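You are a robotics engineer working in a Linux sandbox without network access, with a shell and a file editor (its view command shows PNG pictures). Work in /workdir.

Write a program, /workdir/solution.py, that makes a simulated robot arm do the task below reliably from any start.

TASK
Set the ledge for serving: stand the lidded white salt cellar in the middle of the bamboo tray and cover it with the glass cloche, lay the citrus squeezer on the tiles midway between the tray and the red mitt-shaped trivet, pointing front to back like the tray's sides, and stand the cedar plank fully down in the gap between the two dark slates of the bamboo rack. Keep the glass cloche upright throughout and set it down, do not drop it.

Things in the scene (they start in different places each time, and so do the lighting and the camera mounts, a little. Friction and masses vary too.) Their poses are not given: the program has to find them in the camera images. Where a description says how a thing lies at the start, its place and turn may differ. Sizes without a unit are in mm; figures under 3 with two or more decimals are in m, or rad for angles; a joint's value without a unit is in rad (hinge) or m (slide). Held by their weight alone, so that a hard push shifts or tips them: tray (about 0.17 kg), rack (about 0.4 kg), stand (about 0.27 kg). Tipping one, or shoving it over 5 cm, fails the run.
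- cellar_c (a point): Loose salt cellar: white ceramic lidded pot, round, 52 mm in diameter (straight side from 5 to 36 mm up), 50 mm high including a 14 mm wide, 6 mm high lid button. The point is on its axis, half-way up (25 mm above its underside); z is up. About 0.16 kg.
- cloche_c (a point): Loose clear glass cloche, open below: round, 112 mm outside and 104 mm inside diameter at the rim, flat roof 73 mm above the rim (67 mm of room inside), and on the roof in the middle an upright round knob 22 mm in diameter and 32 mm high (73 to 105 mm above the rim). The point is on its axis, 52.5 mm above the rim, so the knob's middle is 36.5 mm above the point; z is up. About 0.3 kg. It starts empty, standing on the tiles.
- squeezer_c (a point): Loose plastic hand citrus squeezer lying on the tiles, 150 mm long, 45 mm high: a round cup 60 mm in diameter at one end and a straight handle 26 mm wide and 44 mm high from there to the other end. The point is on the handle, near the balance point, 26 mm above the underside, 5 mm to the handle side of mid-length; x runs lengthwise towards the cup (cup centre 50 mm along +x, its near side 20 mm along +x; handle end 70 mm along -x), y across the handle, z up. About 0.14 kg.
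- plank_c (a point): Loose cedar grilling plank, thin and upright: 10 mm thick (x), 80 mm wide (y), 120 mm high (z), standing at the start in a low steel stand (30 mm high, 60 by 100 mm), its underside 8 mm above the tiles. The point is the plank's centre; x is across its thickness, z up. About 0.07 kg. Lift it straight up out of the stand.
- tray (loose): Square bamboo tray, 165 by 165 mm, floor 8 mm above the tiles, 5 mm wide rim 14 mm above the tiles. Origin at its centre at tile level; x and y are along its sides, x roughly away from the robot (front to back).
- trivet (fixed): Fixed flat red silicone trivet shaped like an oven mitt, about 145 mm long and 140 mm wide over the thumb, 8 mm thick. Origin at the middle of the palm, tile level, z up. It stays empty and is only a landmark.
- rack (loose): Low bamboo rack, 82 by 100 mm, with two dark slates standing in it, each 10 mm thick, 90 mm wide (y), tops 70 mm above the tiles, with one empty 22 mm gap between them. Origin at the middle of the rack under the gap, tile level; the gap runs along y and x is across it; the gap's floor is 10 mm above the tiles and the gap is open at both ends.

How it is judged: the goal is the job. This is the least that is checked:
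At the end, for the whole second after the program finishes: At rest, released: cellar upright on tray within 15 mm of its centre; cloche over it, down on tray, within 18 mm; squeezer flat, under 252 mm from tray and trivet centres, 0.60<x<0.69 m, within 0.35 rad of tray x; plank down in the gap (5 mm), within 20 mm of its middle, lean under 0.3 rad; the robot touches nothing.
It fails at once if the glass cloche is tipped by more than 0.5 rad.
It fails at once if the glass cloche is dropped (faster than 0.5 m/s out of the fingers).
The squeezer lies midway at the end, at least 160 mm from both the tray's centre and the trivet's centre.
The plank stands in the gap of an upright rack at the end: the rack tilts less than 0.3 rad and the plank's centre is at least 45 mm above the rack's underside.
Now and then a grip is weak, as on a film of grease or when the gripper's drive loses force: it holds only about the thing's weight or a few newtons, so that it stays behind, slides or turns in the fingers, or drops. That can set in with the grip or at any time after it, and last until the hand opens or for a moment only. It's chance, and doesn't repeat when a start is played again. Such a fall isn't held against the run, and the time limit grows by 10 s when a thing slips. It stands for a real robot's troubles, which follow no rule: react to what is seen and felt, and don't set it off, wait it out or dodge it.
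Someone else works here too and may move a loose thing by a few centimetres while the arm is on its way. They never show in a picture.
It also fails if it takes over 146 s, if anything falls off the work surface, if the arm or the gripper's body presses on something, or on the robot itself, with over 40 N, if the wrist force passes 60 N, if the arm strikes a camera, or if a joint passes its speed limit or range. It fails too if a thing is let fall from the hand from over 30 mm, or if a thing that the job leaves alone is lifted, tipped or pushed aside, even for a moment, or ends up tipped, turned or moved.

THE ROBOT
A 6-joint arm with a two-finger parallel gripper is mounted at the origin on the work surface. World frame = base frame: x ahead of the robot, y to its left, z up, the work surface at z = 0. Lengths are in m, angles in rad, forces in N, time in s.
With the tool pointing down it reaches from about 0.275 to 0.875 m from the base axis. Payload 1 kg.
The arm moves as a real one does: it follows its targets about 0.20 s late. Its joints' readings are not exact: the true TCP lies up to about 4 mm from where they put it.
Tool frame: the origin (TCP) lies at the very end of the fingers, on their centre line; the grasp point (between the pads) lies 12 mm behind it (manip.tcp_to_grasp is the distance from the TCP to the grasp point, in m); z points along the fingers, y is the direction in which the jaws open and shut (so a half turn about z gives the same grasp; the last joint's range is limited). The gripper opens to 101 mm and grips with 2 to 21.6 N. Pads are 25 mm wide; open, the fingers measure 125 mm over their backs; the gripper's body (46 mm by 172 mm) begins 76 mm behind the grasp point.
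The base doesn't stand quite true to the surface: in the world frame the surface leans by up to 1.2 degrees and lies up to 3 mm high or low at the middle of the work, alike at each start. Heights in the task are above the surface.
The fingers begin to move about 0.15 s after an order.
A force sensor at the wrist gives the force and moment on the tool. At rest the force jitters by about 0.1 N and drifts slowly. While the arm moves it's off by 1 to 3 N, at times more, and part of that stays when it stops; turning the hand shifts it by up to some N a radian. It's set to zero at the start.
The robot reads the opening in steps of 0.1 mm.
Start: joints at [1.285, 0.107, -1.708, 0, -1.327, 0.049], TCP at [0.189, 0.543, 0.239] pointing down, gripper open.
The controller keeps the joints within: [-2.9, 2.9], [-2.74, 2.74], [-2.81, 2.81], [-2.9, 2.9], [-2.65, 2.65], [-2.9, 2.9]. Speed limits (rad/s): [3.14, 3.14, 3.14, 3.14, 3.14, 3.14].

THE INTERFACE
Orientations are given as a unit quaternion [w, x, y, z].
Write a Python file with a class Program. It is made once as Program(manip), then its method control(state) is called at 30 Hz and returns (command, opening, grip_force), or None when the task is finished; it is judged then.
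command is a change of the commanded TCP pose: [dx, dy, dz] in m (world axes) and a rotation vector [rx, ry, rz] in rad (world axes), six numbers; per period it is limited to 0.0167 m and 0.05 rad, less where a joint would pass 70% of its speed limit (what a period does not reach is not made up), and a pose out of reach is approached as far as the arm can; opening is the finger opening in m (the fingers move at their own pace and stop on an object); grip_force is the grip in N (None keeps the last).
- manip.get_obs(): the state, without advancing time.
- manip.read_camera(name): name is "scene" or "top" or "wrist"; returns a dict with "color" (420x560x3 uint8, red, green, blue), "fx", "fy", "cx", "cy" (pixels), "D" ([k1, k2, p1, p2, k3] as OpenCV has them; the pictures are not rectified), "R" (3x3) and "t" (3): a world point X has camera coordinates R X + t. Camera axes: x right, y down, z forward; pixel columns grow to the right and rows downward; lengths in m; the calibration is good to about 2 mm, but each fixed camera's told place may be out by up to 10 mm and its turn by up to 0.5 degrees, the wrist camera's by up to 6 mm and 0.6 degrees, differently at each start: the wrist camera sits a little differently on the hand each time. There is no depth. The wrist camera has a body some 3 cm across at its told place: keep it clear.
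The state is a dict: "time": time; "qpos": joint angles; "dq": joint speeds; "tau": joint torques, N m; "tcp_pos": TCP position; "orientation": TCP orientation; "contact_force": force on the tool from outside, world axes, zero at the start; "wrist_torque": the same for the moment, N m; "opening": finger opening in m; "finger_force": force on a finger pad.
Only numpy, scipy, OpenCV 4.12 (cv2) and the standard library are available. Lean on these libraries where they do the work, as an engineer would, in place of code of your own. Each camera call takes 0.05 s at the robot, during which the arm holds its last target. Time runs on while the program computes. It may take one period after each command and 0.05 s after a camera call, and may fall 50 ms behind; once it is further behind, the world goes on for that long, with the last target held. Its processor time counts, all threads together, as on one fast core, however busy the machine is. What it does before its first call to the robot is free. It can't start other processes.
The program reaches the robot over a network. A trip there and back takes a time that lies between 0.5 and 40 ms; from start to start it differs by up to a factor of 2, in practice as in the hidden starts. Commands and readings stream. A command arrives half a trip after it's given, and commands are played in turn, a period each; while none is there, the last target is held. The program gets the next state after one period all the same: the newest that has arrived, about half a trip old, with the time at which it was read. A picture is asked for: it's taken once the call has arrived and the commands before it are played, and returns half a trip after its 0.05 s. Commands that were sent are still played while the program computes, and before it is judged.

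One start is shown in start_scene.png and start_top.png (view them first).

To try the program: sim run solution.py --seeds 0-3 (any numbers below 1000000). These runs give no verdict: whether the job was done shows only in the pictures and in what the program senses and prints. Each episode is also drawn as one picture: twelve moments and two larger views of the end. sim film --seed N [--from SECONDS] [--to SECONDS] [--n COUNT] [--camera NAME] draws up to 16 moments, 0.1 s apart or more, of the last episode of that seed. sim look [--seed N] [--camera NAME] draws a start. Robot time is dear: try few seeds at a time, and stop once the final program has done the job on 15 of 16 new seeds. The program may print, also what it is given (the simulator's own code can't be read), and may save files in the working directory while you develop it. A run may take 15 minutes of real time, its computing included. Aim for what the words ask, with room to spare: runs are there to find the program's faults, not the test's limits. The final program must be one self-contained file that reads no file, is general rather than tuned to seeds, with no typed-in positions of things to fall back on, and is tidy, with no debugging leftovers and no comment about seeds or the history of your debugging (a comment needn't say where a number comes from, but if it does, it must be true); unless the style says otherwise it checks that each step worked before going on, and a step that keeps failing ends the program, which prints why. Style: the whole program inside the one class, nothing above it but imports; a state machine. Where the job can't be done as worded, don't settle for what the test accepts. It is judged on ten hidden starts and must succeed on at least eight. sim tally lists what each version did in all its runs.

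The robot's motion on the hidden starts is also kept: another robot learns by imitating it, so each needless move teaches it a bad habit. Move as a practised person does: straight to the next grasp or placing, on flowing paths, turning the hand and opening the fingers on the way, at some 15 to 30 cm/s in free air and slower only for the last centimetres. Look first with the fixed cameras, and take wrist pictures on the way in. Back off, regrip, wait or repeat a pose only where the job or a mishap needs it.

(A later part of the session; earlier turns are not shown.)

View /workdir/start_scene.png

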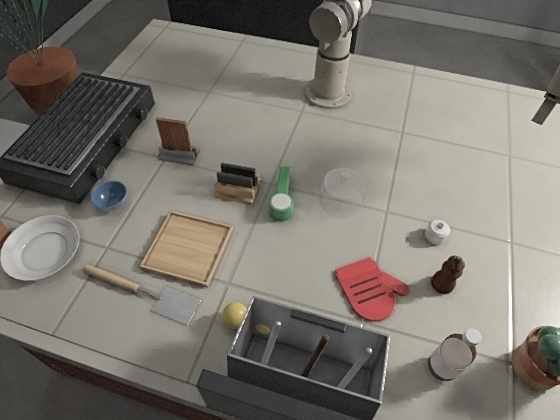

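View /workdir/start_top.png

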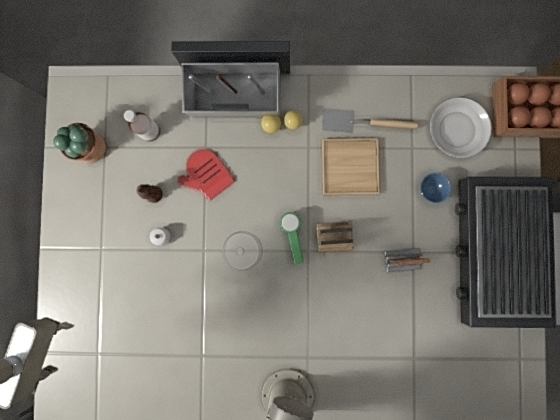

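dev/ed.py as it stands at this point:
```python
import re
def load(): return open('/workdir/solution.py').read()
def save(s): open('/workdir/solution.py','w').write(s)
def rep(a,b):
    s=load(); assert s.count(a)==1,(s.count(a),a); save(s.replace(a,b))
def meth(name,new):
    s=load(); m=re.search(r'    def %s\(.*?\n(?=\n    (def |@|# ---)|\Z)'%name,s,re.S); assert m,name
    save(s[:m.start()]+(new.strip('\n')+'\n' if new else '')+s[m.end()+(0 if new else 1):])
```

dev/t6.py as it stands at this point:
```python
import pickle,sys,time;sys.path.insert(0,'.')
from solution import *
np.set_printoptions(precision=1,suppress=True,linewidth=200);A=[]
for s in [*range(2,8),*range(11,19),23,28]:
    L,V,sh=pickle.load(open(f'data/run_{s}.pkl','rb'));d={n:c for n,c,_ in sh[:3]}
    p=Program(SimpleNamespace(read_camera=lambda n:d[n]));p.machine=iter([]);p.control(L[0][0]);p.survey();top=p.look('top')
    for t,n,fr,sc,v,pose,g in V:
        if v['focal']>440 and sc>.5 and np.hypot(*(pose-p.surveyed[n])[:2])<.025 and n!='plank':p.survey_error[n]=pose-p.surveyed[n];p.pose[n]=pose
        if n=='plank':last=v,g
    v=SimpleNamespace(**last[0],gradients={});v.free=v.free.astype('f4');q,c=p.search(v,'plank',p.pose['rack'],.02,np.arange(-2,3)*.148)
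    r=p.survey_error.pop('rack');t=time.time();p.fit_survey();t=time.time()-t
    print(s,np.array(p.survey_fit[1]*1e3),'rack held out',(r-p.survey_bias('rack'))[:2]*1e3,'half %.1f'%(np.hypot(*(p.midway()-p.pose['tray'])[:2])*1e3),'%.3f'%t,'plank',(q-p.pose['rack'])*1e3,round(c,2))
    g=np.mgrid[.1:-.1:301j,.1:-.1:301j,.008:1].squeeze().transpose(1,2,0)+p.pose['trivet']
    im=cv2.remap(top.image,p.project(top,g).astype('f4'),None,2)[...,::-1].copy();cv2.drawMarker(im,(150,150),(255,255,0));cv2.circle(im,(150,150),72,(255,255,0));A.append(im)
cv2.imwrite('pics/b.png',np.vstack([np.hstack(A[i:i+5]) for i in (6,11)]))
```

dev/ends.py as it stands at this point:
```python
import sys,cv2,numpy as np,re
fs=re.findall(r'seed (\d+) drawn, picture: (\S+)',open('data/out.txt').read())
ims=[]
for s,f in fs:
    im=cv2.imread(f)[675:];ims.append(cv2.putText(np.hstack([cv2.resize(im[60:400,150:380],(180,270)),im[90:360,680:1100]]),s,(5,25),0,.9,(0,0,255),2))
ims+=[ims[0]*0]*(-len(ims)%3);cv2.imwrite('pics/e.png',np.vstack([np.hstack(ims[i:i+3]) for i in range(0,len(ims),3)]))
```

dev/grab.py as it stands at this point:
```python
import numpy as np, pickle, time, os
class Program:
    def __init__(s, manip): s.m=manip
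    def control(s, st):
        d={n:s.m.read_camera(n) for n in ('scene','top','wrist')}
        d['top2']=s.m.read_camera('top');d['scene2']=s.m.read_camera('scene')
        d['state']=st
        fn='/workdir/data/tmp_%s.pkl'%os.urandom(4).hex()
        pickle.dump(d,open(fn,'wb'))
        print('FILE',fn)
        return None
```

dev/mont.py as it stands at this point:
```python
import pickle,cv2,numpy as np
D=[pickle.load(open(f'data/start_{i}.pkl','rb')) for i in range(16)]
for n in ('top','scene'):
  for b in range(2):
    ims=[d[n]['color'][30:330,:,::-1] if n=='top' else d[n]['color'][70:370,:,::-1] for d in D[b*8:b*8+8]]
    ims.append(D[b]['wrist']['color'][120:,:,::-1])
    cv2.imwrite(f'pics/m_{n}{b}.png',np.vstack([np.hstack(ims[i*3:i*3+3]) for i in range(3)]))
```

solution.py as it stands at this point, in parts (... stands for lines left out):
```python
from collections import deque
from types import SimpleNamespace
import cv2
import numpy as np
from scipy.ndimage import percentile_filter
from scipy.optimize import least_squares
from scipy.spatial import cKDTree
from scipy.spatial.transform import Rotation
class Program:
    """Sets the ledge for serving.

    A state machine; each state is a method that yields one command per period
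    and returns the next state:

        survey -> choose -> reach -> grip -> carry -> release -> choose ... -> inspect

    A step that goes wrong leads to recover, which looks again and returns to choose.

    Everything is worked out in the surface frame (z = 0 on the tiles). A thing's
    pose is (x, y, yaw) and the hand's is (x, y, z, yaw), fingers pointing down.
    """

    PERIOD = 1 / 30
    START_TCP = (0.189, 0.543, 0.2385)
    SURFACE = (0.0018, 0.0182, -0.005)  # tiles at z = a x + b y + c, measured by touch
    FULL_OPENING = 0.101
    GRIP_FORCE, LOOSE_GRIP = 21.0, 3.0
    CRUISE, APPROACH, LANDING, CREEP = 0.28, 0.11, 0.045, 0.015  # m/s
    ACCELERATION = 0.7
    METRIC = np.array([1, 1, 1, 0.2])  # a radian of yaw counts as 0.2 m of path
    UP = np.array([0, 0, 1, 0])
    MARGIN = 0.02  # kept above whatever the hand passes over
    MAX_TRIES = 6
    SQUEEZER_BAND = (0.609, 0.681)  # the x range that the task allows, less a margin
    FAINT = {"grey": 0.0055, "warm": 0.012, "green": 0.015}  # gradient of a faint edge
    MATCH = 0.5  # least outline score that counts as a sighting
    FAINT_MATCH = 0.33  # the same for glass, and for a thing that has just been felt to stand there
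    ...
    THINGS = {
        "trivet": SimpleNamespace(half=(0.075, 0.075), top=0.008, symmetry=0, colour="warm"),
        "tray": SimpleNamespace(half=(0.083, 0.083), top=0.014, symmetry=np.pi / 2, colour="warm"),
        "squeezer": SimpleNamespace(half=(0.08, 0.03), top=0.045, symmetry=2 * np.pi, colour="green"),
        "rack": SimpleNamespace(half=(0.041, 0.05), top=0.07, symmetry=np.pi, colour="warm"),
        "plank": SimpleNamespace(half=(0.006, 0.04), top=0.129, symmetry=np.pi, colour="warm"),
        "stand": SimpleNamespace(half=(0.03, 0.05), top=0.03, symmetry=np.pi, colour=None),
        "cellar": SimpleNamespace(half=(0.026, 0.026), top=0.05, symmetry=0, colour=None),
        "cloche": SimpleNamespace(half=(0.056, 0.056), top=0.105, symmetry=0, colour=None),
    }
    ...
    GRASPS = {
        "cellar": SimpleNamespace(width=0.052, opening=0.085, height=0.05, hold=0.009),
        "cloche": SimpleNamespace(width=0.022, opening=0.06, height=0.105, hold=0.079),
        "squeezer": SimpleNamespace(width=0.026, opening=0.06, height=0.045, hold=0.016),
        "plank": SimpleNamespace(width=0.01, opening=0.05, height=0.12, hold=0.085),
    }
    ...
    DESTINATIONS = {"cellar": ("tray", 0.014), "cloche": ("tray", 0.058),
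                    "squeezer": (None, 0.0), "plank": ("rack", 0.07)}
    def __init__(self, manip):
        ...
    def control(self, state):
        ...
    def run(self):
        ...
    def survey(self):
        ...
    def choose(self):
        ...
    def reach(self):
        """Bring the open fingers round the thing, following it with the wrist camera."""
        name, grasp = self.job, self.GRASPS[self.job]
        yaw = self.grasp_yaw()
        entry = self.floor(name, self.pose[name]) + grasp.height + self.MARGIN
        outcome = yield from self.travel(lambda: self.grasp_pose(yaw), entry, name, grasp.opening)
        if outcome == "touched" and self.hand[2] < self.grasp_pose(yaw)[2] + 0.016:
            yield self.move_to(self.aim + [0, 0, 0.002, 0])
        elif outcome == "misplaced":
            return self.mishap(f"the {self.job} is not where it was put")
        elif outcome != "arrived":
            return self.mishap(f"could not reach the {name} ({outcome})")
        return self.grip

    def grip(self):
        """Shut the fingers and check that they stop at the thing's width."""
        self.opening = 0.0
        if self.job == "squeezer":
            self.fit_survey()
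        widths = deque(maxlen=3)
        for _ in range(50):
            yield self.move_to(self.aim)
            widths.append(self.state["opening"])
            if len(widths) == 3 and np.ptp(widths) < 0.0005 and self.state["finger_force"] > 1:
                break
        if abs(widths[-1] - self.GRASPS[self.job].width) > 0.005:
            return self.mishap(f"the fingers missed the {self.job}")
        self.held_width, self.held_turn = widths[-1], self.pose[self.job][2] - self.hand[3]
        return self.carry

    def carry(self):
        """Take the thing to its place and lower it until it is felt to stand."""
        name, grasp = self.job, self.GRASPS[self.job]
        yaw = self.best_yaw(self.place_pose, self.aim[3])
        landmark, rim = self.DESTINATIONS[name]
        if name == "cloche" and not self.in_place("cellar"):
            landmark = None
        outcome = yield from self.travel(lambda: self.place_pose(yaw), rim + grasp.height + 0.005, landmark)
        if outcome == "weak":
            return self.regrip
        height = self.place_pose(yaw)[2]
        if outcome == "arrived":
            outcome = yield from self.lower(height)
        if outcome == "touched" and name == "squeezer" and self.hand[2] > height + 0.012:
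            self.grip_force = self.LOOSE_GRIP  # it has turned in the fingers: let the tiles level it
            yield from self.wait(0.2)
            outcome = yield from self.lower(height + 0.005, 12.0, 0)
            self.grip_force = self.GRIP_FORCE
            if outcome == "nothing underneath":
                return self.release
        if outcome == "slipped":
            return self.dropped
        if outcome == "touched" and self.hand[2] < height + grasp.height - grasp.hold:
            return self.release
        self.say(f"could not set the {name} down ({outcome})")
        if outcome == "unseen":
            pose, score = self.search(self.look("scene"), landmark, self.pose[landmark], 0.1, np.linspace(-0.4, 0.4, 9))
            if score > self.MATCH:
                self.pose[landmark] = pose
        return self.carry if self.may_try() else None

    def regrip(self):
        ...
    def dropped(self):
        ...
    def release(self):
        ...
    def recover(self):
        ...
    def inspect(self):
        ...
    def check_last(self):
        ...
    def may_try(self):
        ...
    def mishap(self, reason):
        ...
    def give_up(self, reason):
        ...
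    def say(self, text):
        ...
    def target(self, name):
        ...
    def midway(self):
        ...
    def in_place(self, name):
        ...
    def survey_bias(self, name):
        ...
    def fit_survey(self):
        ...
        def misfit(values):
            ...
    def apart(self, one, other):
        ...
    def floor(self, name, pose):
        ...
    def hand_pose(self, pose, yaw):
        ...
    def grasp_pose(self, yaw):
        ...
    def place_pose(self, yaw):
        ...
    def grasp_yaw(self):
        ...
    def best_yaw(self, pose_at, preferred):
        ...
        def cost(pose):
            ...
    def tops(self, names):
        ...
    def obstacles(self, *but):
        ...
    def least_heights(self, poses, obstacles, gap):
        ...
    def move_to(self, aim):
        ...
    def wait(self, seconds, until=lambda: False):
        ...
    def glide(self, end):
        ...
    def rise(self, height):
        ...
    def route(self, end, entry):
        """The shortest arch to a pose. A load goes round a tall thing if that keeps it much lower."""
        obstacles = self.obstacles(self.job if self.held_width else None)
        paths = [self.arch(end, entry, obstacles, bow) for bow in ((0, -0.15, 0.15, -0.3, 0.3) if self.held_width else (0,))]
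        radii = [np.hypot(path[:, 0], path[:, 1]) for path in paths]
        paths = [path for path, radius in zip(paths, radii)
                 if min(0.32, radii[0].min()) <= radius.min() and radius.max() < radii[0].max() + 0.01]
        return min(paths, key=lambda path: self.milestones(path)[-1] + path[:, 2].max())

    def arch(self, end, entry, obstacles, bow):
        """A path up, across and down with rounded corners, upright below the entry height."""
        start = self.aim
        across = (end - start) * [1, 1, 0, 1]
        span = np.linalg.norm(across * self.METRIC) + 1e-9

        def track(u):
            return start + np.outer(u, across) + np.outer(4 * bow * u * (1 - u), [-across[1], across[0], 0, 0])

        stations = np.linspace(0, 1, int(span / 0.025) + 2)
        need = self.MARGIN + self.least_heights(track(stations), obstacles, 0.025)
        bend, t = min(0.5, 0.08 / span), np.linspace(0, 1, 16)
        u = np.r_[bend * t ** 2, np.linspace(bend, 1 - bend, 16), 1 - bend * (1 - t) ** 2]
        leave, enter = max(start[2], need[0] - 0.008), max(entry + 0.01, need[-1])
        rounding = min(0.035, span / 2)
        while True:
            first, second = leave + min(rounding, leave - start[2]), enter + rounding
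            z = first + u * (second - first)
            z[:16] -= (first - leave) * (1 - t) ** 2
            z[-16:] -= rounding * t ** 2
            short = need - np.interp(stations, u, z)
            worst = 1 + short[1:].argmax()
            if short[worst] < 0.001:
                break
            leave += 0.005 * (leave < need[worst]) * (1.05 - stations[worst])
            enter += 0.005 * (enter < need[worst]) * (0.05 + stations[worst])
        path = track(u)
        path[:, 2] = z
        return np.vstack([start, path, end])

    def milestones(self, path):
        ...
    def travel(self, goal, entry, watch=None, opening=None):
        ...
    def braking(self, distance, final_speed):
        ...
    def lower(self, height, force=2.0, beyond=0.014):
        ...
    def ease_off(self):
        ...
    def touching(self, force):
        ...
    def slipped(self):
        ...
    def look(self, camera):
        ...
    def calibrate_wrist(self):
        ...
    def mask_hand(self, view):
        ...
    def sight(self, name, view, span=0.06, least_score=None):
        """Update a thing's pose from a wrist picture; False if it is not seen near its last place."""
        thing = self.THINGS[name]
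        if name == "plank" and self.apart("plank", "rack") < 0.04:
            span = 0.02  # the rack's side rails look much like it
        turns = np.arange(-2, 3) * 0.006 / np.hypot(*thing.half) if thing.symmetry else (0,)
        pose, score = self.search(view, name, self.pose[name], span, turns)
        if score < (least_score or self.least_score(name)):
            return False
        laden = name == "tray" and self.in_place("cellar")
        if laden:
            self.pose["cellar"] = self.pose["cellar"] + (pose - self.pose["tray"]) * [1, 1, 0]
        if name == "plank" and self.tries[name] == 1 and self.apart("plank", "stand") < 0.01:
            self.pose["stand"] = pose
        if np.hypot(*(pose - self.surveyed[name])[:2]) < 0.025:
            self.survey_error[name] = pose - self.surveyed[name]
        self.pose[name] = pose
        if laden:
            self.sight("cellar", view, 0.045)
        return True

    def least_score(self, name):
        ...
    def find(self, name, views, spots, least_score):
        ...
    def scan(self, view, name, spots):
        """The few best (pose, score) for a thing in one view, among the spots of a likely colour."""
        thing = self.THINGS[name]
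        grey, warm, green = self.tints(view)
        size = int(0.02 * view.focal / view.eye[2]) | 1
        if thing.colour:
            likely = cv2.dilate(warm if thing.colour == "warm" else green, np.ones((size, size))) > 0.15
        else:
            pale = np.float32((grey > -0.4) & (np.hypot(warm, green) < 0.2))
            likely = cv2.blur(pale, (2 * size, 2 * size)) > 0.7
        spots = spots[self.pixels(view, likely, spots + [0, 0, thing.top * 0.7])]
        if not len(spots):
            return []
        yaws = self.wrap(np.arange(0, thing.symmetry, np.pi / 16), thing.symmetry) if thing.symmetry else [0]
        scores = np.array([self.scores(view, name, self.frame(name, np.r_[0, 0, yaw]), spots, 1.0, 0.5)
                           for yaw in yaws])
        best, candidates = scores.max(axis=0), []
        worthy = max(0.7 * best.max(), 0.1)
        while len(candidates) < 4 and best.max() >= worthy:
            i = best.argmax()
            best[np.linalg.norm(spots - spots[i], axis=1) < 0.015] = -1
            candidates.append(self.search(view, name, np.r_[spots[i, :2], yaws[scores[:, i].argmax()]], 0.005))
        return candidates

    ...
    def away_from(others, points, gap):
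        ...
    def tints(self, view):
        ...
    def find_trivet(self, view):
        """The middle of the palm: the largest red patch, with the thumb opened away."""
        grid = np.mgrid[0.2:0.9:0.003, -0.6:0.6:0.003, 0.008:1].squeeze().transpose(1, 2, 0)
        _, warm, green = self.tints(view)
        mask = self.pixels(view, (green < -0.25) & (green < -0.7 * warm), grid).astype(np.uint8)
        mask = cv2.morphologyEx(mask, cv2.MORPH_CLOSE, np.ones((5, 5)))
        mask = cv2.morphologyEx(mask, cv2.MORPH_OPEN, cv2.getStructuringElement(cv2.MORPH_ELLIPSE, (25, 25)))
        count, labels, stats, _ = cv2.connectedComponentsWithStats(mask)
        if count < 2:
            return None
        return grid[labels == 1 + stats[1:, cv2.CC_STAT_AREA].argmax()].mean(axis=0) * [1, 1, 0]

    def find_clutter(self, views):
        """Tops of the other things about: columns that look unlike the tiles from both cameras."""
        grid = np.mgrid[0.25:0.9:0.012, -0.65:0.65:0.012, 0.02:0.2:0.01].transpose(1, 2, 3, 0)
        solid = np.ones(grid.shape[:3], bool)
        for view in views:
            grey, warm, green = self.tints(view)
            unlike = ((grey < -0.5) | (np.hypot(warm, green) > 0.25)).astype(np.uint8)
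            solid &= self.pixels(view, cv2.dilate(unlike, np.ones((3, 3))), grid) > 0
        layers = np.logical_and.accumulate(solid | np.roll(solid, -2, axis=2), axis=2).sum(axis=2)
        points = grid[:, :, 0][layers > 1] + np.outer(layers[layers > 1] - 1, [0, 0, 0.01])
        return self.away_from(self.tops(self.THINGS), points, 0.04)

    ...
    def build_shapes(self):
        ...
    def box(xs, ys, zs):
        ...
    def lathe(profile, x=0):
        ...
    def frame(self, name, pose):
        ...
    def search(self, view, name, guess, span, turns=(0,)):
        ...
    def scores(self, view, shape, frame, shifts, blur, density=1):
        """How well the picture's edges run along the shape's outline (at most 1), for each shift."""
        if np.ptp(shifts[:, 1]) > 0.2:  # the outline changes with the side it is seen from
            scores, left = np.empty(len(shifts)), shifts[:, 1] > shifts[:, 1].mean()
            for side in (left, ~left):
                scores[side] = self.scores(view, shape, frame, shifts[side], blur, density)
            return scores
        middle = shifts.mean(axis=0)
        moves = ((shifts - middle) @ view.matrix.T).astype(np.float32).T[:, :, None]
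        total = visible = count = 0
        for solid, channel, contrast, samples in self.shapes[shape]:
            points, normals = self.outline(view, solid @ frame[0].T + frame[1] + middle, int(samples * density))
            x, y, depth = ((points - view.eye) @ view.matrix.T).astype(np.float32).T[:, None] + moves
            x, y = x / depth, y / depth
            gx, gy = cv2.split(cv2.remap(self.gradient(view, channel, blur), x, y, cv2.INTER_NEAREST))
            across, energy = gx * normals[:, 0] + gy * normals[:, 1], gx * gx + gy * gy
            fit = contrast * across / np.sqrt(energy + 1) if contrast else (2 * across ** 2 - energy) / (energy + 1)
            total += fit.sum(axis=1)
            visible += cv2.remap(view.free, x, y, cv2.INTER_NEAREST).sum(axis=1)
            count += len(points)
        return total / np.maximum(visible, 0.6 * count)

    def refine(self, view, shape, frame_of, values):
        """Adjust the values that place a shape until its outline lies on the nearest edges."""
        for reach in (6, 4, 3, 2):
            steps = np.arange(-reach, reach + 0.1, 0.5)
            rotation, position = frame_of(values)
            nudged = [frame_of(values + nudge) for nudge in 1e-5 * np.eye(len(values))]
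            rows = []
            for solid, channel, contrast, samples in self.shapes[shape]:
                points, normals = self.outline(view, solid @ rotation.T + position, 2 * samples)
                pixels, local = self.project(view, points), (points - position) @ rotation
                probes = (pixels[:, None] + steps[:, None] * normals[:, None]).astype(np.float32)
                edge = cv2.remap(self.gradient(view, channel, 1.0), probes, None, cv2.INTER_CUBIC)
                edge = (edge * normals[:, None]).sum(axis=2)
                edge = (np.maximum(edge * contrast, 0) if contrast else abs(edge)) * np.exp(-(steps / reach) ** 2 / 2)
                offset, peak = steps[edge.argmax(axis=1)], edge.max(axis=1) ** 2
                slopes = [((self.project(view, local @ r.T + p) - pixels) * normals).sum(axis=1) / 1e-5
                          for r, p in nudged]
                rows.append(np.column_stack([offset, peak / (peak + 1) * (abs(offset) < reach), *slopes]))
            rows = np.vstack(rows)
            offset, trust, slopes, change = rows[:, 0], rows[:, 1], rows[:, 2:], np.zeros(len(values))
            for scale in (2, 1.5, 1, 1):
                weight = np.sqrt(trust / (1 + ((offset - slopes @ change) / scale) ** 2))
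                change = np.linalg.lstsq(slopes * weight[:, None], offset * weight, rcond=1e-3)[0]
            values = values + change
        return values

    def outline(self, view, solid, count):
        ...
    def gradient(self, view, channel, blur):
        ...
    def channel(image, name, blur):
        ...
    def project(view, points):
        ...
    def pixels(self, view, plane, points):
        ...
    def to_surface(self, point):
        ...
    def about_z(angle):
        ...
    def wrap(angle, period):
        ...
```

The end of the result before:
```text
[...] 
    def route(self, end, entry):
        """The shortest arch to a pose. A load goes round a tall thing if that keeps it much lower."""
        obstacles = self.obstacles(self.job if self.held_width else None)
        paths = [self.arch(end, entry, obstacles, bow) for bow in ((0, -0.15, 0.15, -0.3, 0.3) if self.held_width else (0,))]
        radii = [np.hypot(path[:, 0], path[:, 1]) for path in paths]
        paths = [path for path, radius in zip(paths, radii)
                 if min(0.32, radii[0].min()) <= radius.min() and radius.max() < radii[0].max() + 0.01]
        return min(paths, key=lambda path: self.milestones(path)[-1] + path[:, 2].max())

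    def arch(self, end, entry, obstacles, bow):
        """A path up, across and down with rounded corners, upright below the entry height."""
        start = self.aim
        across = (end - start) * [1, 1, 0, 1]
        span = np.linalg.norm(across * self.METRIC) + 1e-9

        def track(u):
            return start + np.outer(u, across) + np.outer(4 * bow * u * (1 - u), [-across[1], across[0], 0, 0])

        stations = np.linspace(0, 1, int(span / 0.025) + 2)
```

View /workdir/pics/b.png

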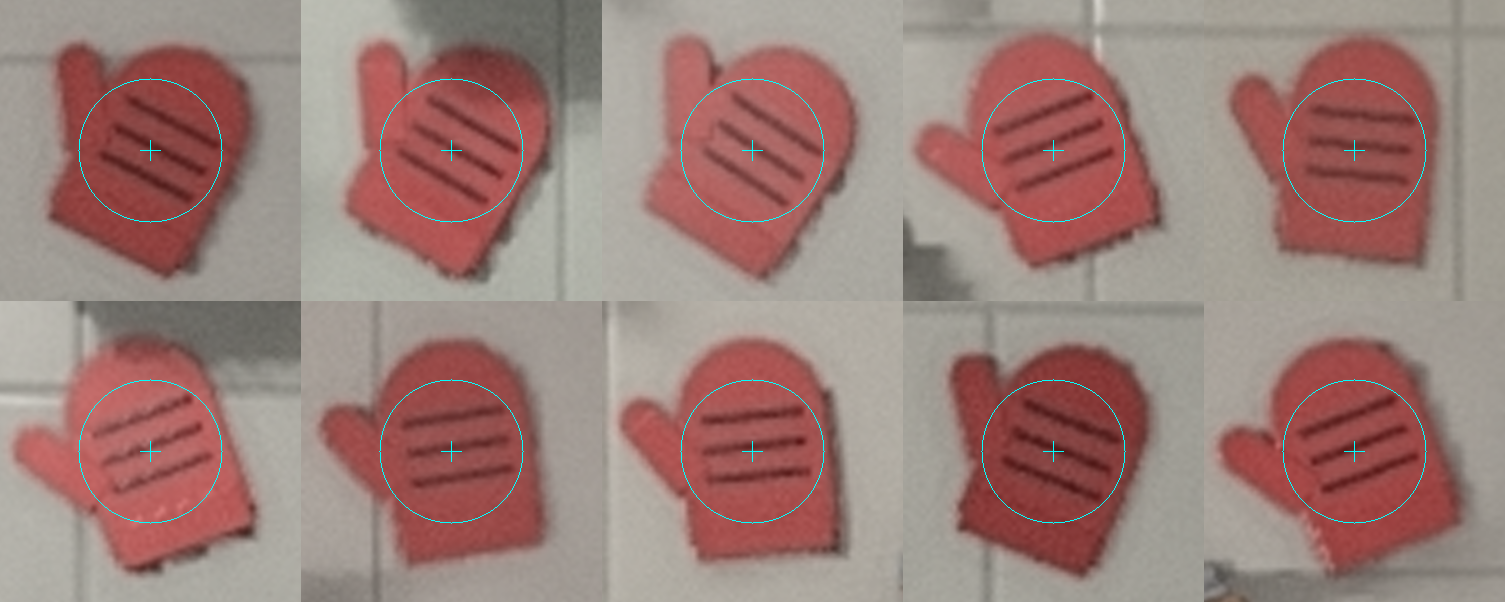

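```bash
cd /workdir; cat > /tmp/e.py <<'E'
import sys;sys.path.insert(0,'dev')
from ed import *
rep('"""The middle of the palm: the largest red patch, with the thumb opened away."""','"""The middle of the palm: the centre of the dark stripes on the largest red patch."""')
rep('''        _, warm, green = self.tints(view)
''','''        grey, warm, green = self.tints(view)
''')
rep('''        return grid[labels == 1 + stats[1:, cv2.CC_STAT_AREA].argmax()].mean(axis=0) * [1, 1, 0]
''','''        palm = cv2.erode(np.uint8(labels == 1 + stats[1:, cv2.CC_STAT_AREA].argmax()), np.ones((5, 5)))
        dark = palm * self.pixels(view, cv2.morphologyEx(grey, cv2.MORPH_BLACKHAT, np.ones((5, 5))), grid)
        middle, stripes = grid[palm > 0].mean(axis=0), grid[dark >= 0.4 * dark.max()].mean(axis=0)
        return (stripes if np.linalg.norm(stripes - middle) < 0.01 else middle) * [1, 1, 0]
''')
rep('''        if self.job == "squeezer":
            self.fit_survey()
''','''        if self.job == "squeezer" and self.survey_error:
            self.fit_survey()  # its place hangs on the trivet, which only the top camera has seen
''')
rep('''        if np.hypot(*(pose - self.surveyed[name])[:2]) < 0.025:''','''        if self.tries.get(name, 0) <= 1 and np.hypot(*(pose - self.surveyed[name])[:2]) < 0.035:''')
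rep('''            pose, score = self.search(self.look("scene"), landmark, self.pose[landmark], 0.1, np.linspace(-0.4, 0.4, 9))
''','''            turns = np.linspace(-0.4, 0.4, 9)
            pose, score = self.search(self.look("scene"), landmark, self.pose[landmark], 0.1, turns)
''')
rep('''        paths = [self.arch(end, entry, obstacles, bow) for bow in ((0, -0.15, 0.15, -0.3, 0.3) if self.held_width else (0,))]
''','''        bows = (0, -0.15, 0.15, -0.3, 0.3) if self.held_width else (0,)
        paths = [self.arch(end, entry, obstacles, bow) for bow in bows]
''')
rep('''            fit = contrast * across / np.sqrt(energy + 1) if contrast else (2 * across ** 2 - energy) / (energy + 1)
            total += fit.sum(axis=1)
''','''            if contrast:
                total += (contrast * across / np.sqrt(energy + 1)).sum(axis=1)
            else:
                total += ((2 * across ** 2 - energy) / (energy + 1)).sum(axis=1)
''')
rep('''                edge = (np.maximum(edge * contrast, 0) if contrast else abs(edge)) * np.exp(-(steps / reach) ** 2 / 2)
''','''                edge = np.maximum(edge * contrast, 0) if contrast else abs(edge)
''')
rep('''edge = (edge * normals[:, None]).sum(axis=2)
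''','''edge = (edge * normals[:, None]).sum(axis=2) * np.exp(-(steps / reach) ** 2 / 2)
''')
rep('''    A step that goes wrong leads to recover, which looks again and returns to choose.
''','''    A grip that feels weak at lift-off leads to regrip. Any other step that goes
    wrong leads to recover, which looks again and returns to choose.
''')
rep('''        """A path up, across and down with rounded corners, upright below the entry height."""''','''        """A path up, across (bowed sideways) and down, with rounded corners, clear of the obstacles."""''')
rep('self.aim + [0, 0, 0.002, 0]','self.aim + 0.002 * self.UP')
E
python3 /tmp/e.py; OPENBLAS_NUM_THREADS=1 python3 dev/t6.py | grep -o 'half [0-9.]*' | paste -s
sim run solution.py --seeds 100-115 > data/out.txt;  grep -v -e drawn -e printed data/out.txt | sed 's/peaks (.*limit)//'; python3 dev/ends.py
```

View /workdir/pics/e.png

View /workdir/pics/b.png

```text
half 192.3	half 210.0	half 210.5	half 208.6	half 236.2	half 245.0	half 214.5	half 194.1	half 240.4	half 203.6	half 213.3	half 186.3	half 211.5	half 204.1	half 181.9	half 252.5
seed 100: ran (32.77 s, 1.12 s of it while the program computed)
  : {'wrist_N': 7.05, 'joint_speed': 0.43}
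     31.3 s: the ledge is set
seed 101: ran (33.7 s, 0.62 s of it while the program computed)
  : {'wrist_N': 6.38, 'joint_speed': 0.42}
     32.2 s: the ledge is set
seed 102: ran (31.73 s, 0.63 s of it while the program computed)
  : {'wrist_N': 9.46, 'joint_speed': 0.35}; upsets: ['cellar was moved 26 mm at 1.8 s']
     30.3 s: the ledge is set
seed 103: ran (31.19 s, 0.67 s of it while the program computed)
  : {'wrist_N': 4.21, 'joint_speed': 0.36}; upsets: ['cellar was moved 18 mm at 1.6 s']
     29.7 s: the ledge is set
seed 104: ran (35.52 s, 0.88 s of it while the program computed)
  : {'wrist_N': 7.41, 'joint_speed': 0.37}
     34.0 s: the ledge is set
seed 105: ran (33.93 s, 0.6 s of it while the program computed)
  : {'wrist_N': 4.61, 'joint_speed': 0.41}; upsets: ['cellar was moved 29 mm at 3.0 s']
     32.5 s: the ledge is set
seed 106: ran (31.95 s, 0.52 s of it while the program computed)
  : {'wrist_N': 7.09, 'joint_speed': 0.36}
     30.5 s: the ledge is set
seed 107: ran (32.29 s, 0.43 s of it while the program computed)
  : {'wrist_N': 5.74, 'joint_speed': 0.35}
     30.8 s: the ledge is set
seed 108: ran (32.07 s, 0.44 s of it while the program computed)
  : {'wrist_N': 7.53, 'joint_speed': 0.41}; upsets: ['cellar was moved 27 mm at 2.7 s']
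     24.7 s: the grip on the plank is weak
     30.1 s: the plank is not where it was put
     30.6 s: the ledge is set
seed 109: ran (34.97 s, 0.42 s of it while the program computed)
  : {'wrist_N': 5.7, 'joint_speed': 0.36}
     26.2 s: the grip on the plank is weak
     33.5 s: the ledge is set
seed 110: ran (32.67 s, 0.95 s of it while the program computed)
  : {'wrist_N': 5.75, 'joint_speed': 0.38}
     31.2 s: the ledge is set
seed 111: ran (34.83 s, 0.43 s of it while the program computed)
  : {'wrist_N': 5.65, 'joint_speed': 0.37}
     27.5 s: the grip on the plank is weak
     33.4 s: the ledge is set
seed 112: ran (29.48 s, 0.63 s of it while the program computed)
  : {'wrist_N': 5.38, 'joint_speed': 0.32}
     28.0 s: the ledge is set
seed 113: ran (32.97 s, 0.88 s of it while the program computed)
  : {'wrist_N': 9.2, 'joint_speed': 0.37}
     31.5 s: the ledge is set
seed 114: ran (32.02 s, 0.53 s of it while the program computed)
  : {'wrist_N': 6.78, 'joint_speed': 0.41}
     30.5 s: the ledge is set
seed 115: ran (36.09 s, 0.38 s of it while the program computed)
  : {'wrist_N': 6.47, 'joint_speed': 0.44}
     28.5 s: the grip on the plank is weak
     34.6 s: the ledge is set
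16 run
```

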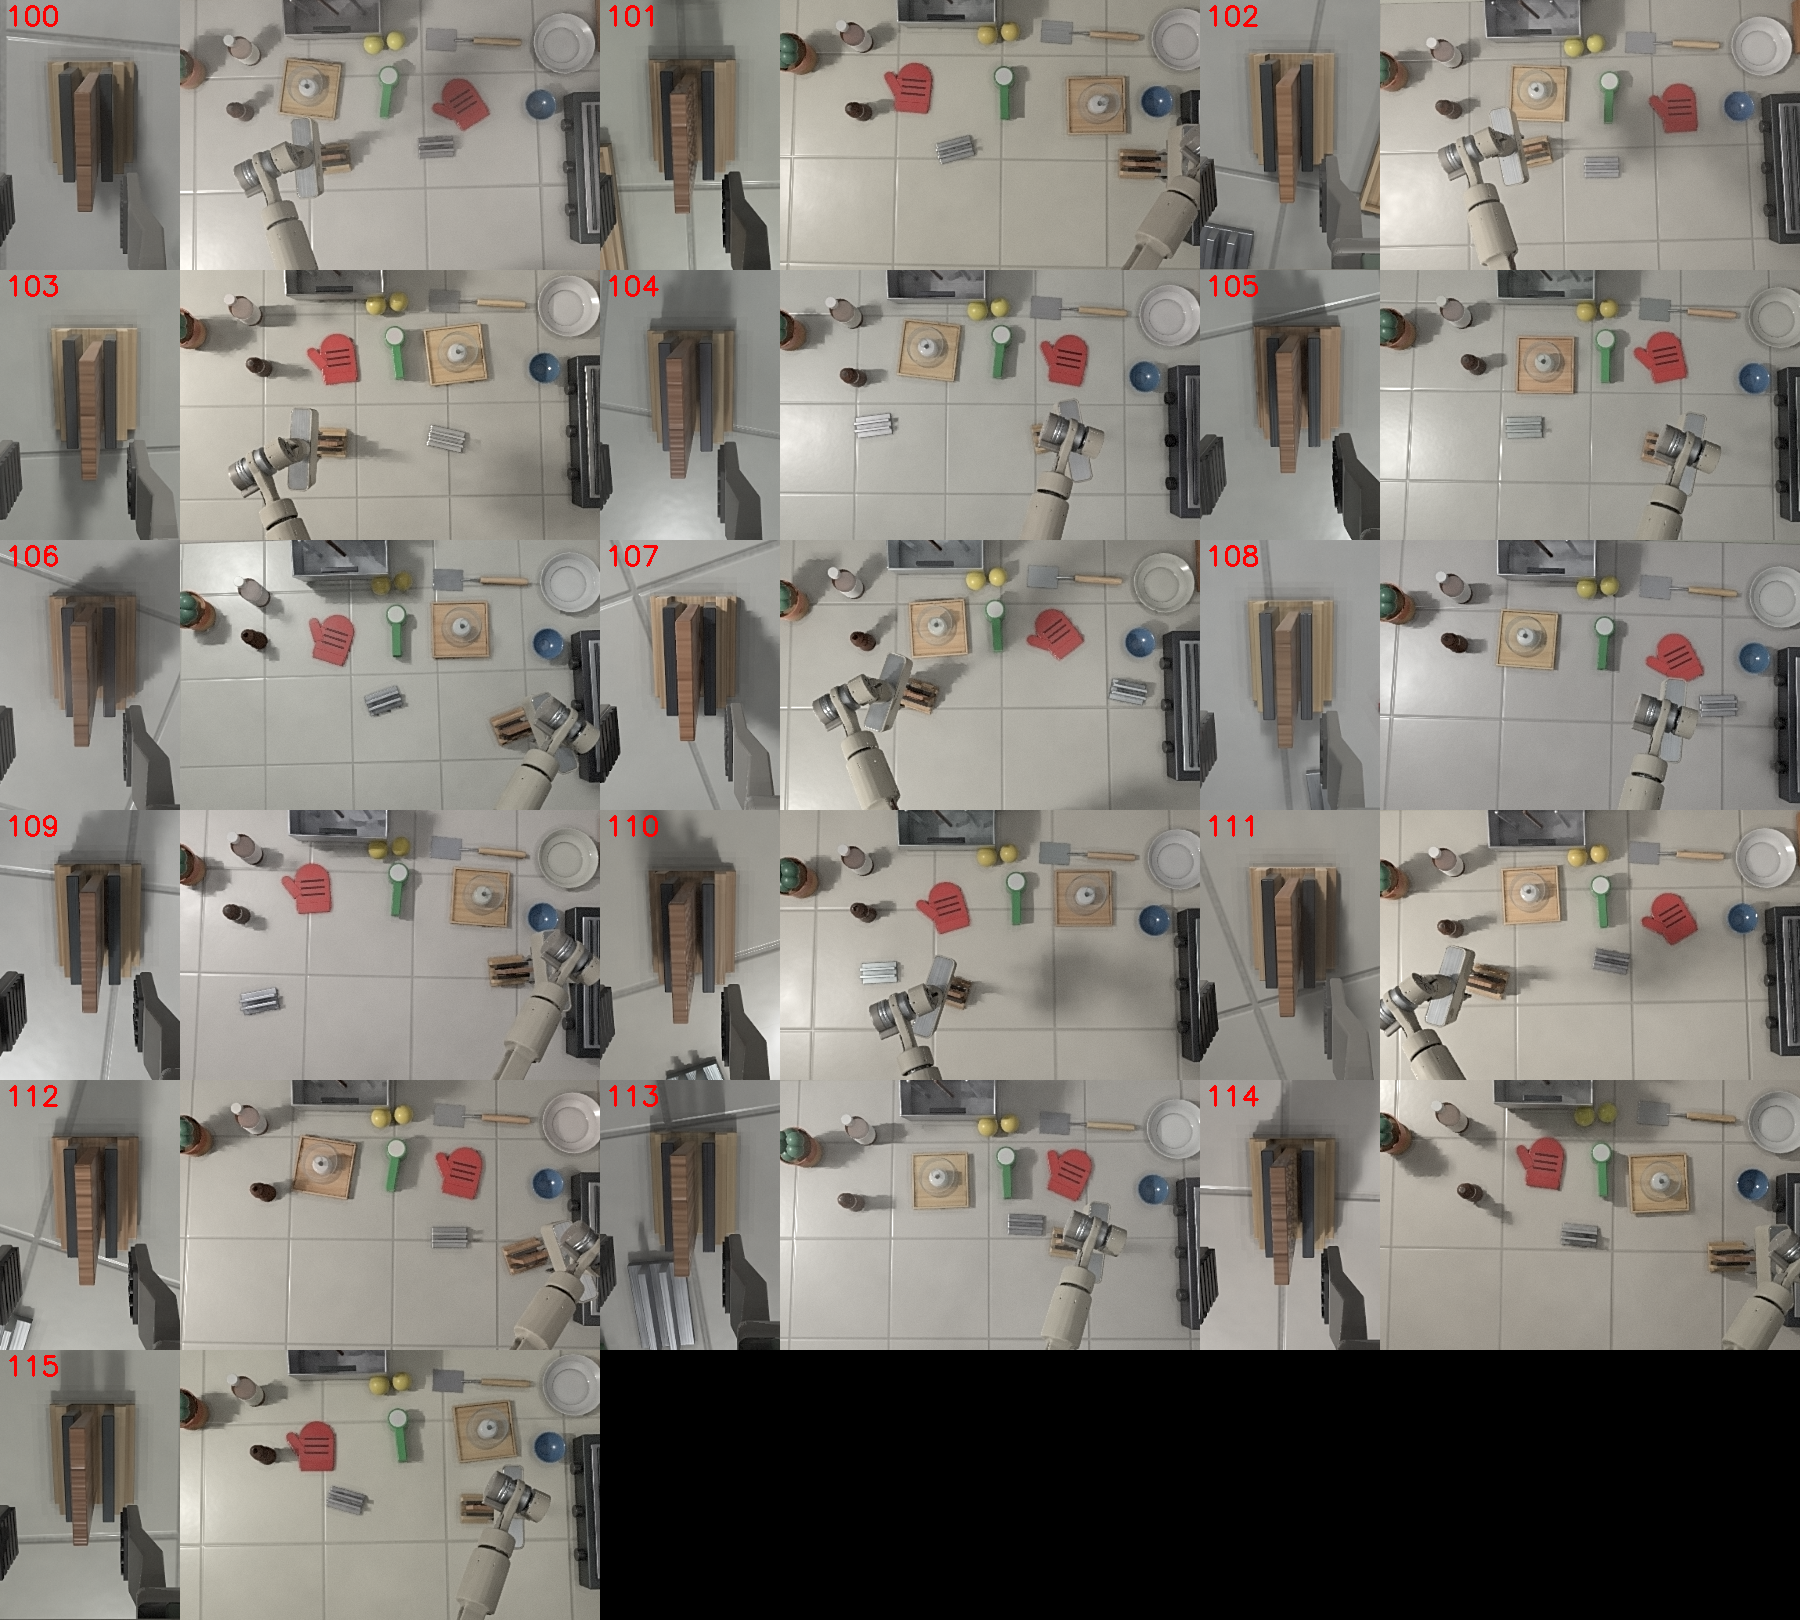

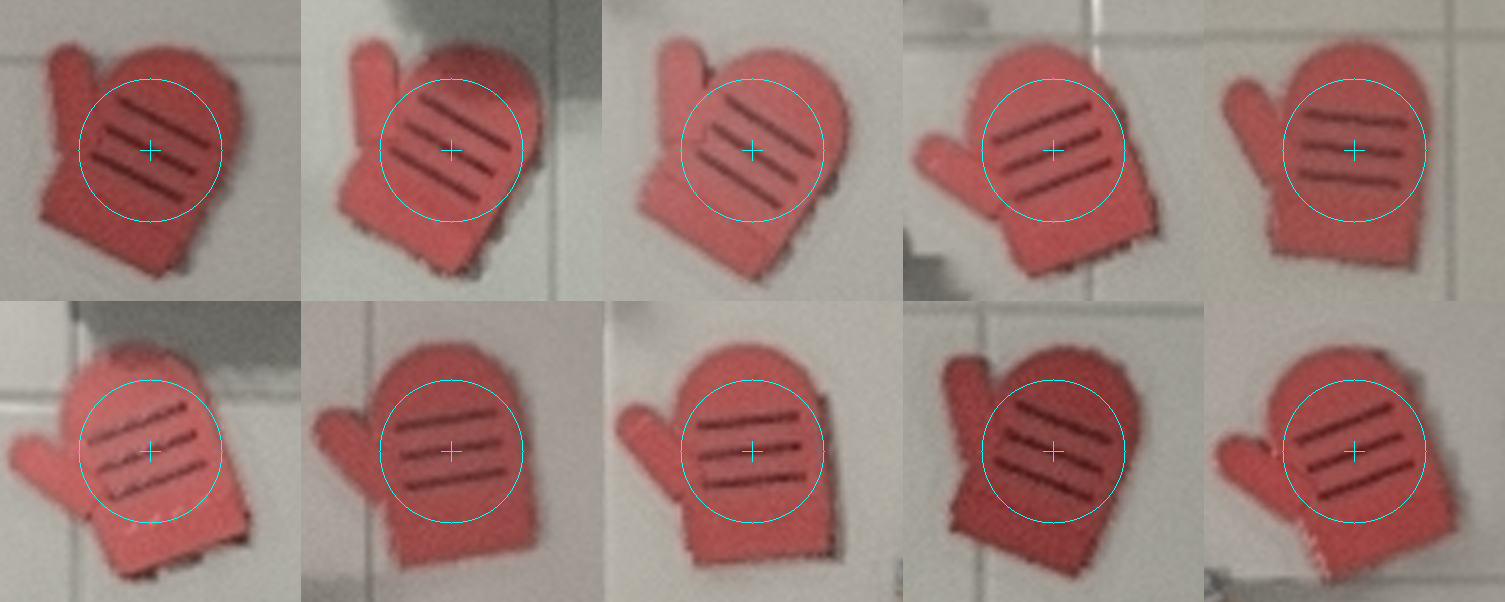

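```bash
cd /workdir; sim run dev/grab.py --seeds 100-115 | awk '/^seed/{s=$2; sub(":","",s)} /FILE/{system("mv "$2" data/start_"s".pkl")}'
cat > dev/t7.py <<'E'
import pickle,sys;sys.path.insert(0,'.')
from solution import *
H=[]
for i in [*range(100,116),*range(40)]:
    d=pickle.load(open(f'data/start_{i}.pkl','rb'))
    p=Program(SimpleNamespace(read_camera=lambda n:d[n]));p.machine=iter([]);p.control(d['state']);p.survey()
    m=p.midway();h=np.hypot(*(m-p.pose['tray'])[:2])*1e3;x=(p.pose['tray']+p.pose['trivet'])[0]*500
    if i>=100 or h>247 or h<166 or abs(m[0]*1e3-x)>1:print(i,'dist %.1f true mid x %.0f placed x %.0f'%(h,x,m[0]*1e3))
E
OPENBLAS_NUM_THREADS=1 python3 dev/t7.py; sim tally | tail -20; grep -n -i -E 'seed|debug|cands|open\(|pickle' solution.py; wc -l solution.py
```

```text
100 dist 224.3 true mid x 640 placed x 640
101 dist 267.2 true mid x 616 placed x 616
102 dist 210.7 true mid x 641 placed x 641
103 dist 172.9 true mid x 645 placed x 645
104 dist 201.1 true mid x 657 placed x 657
105 dist 172.3 true mid x 664 placed x 664
106 dist 187.4 true mid x 646 placed x 646
107 dist 172.7 true mid x 646 placed x 646
108 dist 217.4 true mid x 621 placed x 621
109 dist 247.7 true mid x 665 placed x 665
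110 dist 200.1 true mid x 643 placed x 643
111 dist 208.8 true mid x 649 placed x 649
112 dist 203.0 true mid x 647 placed x 647
113 dist 193.6 true mid x 654 placed x 654
114 dist 167.9 true mid x 622 placed x 622
115 dist 245.9 true mid x 635 placed x 635
2 dist 191.8 true mid x 608 placed x 609
11 dist 217.7 true mid x 578 placed x 609
20 dist 247.7 true mid x 599 placed x 609
28 dist 253.5 true mid x 630 placed x 630
32 dist 162.3 true mid x 677 placed x 677
36 dist 254.1 true mid x 651 placed x 651
38 dist 191.0 true mid x 605 placed x 609
version 1, dev/grab.py: 2 runs, on seeds 0-1; peak wrist force 0 N, highest fall 0 mm, largest shift of a thing to be left alone 0 mm
version 2, dev/grab.py: 56 runs, on seeds 0-39,100-115; peak wrist force 0 N, highest fall 0 mm, largest shift of a thing to be left alone 0 mm
version 3, dev/survey.py: 1 runs, on seeds 8; peak wrist force 13 N, highest fall 0 mm, largest shift of a thing to be left alone 0 mm
version 4, dev/dbg.py: 2 runs, on seeds 0-1; peak wrist force 8 N, highest fall 0 mm, largest shift of a thing to be left alone 1 mm
version 5, dev/dbg.py: 6 runs, on seeds 2-7; peak wrist force 7 N, highest fall 0 mm, largest shift of a thing to be left alone 4 mm
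version 6, dev/dbg.py: 8 runs, on seeds 11-18; peak wrist force 8 N, highest fall 0 mm, largest shift of a thing to be left alone 4 mm
version 7, dev/dbg.py: 4 runs, on seeds 19-22; peak wrist force 8 N, highest fall 157 mm, largest shift of a thing to be left alone 7 mm
version 8, dev/dbg.py: 1 runs, on seeds 23; peak wrist force 7 N, highest fall 2 mm, largest shift of a thing to be left alone 6 mm
version 9, dev/dbg.py: 1 runs, on seeds 28; peak wrist force 6 N, highest fall 0 mm, largest shift of a thing to be left alone 0 mm
version 10, solution.py as it stands: 16 runs, on seeds 100-115; peak wrist force 10 N, highest fall 0 mm, largest shift of a thing to be left alone 3 mm
892 solution.py
```

```bash
cd /workdir; cat > dev/t8.py <<'E'
import pickle,sys;sys.path.insert(0,'.')
from solution import *
np.set_printoptions(precision=1,suppress=True)
for s in [*range(2,8),*range(11,19),23,28]:
    L,V,sh=pickle.load(open(f'data/run_{s}.pkl','rb'));d={n:c for n,c,_ in sh[:3]}
    p=Program(SimpleNamespace(read_camera=lambda n:d[n]));p.machine=iter([]);p.control(L[0][0]);p.survey();A=[p.look('top'),p.look('scene')]
    d={n:c for n,c,_ in sh[-2:]};B=[p.look('top'),p.look('scene')]
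    c=p.clutter;pts={'stand':p.pose['stand']*[1,1,0]+p.about_z(p.pose['stand'][2])@[.033,0,0],'tray':p.pose['tray']*[1,1,0]+[-.08,.08,0],'mill':c[np.hypot(c[:,0]-.58,c[:,1]-.42)<.08].mean(0)*[1,1,.5],'bowl':np.array([.6,-.43,.02]),'lemon':np.array([.79,.03,.02])}
    o=[]
    for n,P in pts.items():
        best=(0,0)
        for a,b in zip(A,B):
            u,v=p.project(a,P).round().astype(int);h=4 if n=='stand' else 12
            up=lambda im:cv2.resize(im,None,fx=6,fy=6,interpolation=2)
            r=cv2.matchTemplate(up(b.image[v-h-4:v+h+4,u-26:u+26]),up(a.image[v-h:v+h,u-22:u+22]),cv2.TM_CCOEFF_NORMED);_,m,_,l=cv2.minMaxLoc(r)
            best=max(best,(m,np.hypot(l[0]-24,l[1]-24)/6*2.9))
        o.append('%s %.1f(%.2f)'%(n,best[1],best[0]))
    print(s,*o)
E
python3 dev/t8.py
```

```text
2 stand 2.9(0.95) tray 0.0(0.99) mill 0.0(1.00) bowl 0.0(0.99) lemon 0.0(0.99)
3 stand 1.4(0.97) tray 0.0(0.89) mill 0.5(1.00) bowl 0.0(0.99) lemon 0.0(1.00)
4 stand 2.2(0.98) tray 0.0(0.97) mill 0.0(1.00) bowl 0.0(1.00) lemon 0.0(1.00)
5 stand 1.7(0.96) tray 0.0(0.99) mill 0.0(1.00) bowl 0.0(0.99) lemon 0.0(1.00)
6 stand 2.0(0.86) tray 0.0(0.97) mill 0.0(1.00) bowl 0.0(0.98) lemon 0.0(1.00)
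7 stand 0.0(0.97) tray 0.0(0.98) mill 0.0(1.00) bowl 0.0(1.00) lemon 0.0(1.00)
11 stand 0.5(0.91) tray 0.0(0.97) mill 0.0(1.00) bowl 0.0(0.98) lemon 0.0(0.99)
12 stand 1.4(0.97) tray 0.0(0.99) mill 0.0(1.00) bowl 0.0(1.00) lemon 0.0(1.00)
13 stand 11.8(0.85) tray 0.0(0.99) mill 0.0(1.00) bowl 0.0(1.00) lemon 0.5(0.96)
14 stand 1.4(0.99) tray 0.0(0.98) mill 0.0(1.00) bowl 0.0(1.00) lemon 0.0(0.99)
15 stand 2.9(0.99) tray 0.0(0.98) mill 0.0(1.00) bowl 0.0(0.99) lemon 0.0(0.99)
16 stand 2.0(0.97) tray 0.0(0.99) mill 0.0(1.00) bowl 0.0(0.99) lemon 0.0(1.00)
17 stand 4.4(0.93) tray 0.0(0.99) mill 0.0(1.00) bowl 0.0(0.99) lemon 0.0(1.00)
18 stand 2.4(0.96) tray 0.0(0.99) mill 0.0(1.00) bowl 0.0(0.99) lemon 0.0(0.98)
23 stand 5.3(0.99) tray 0.0(0.98) mill 0.0(1.00) bowl 0.5(0.88) lemon 0.0(1.00)
28 stand 0.5(0.99) tray 0.0(0.99) mill 0.0(1.00) bowl 0.5(0.84) lemon 0.0(1.00)
```

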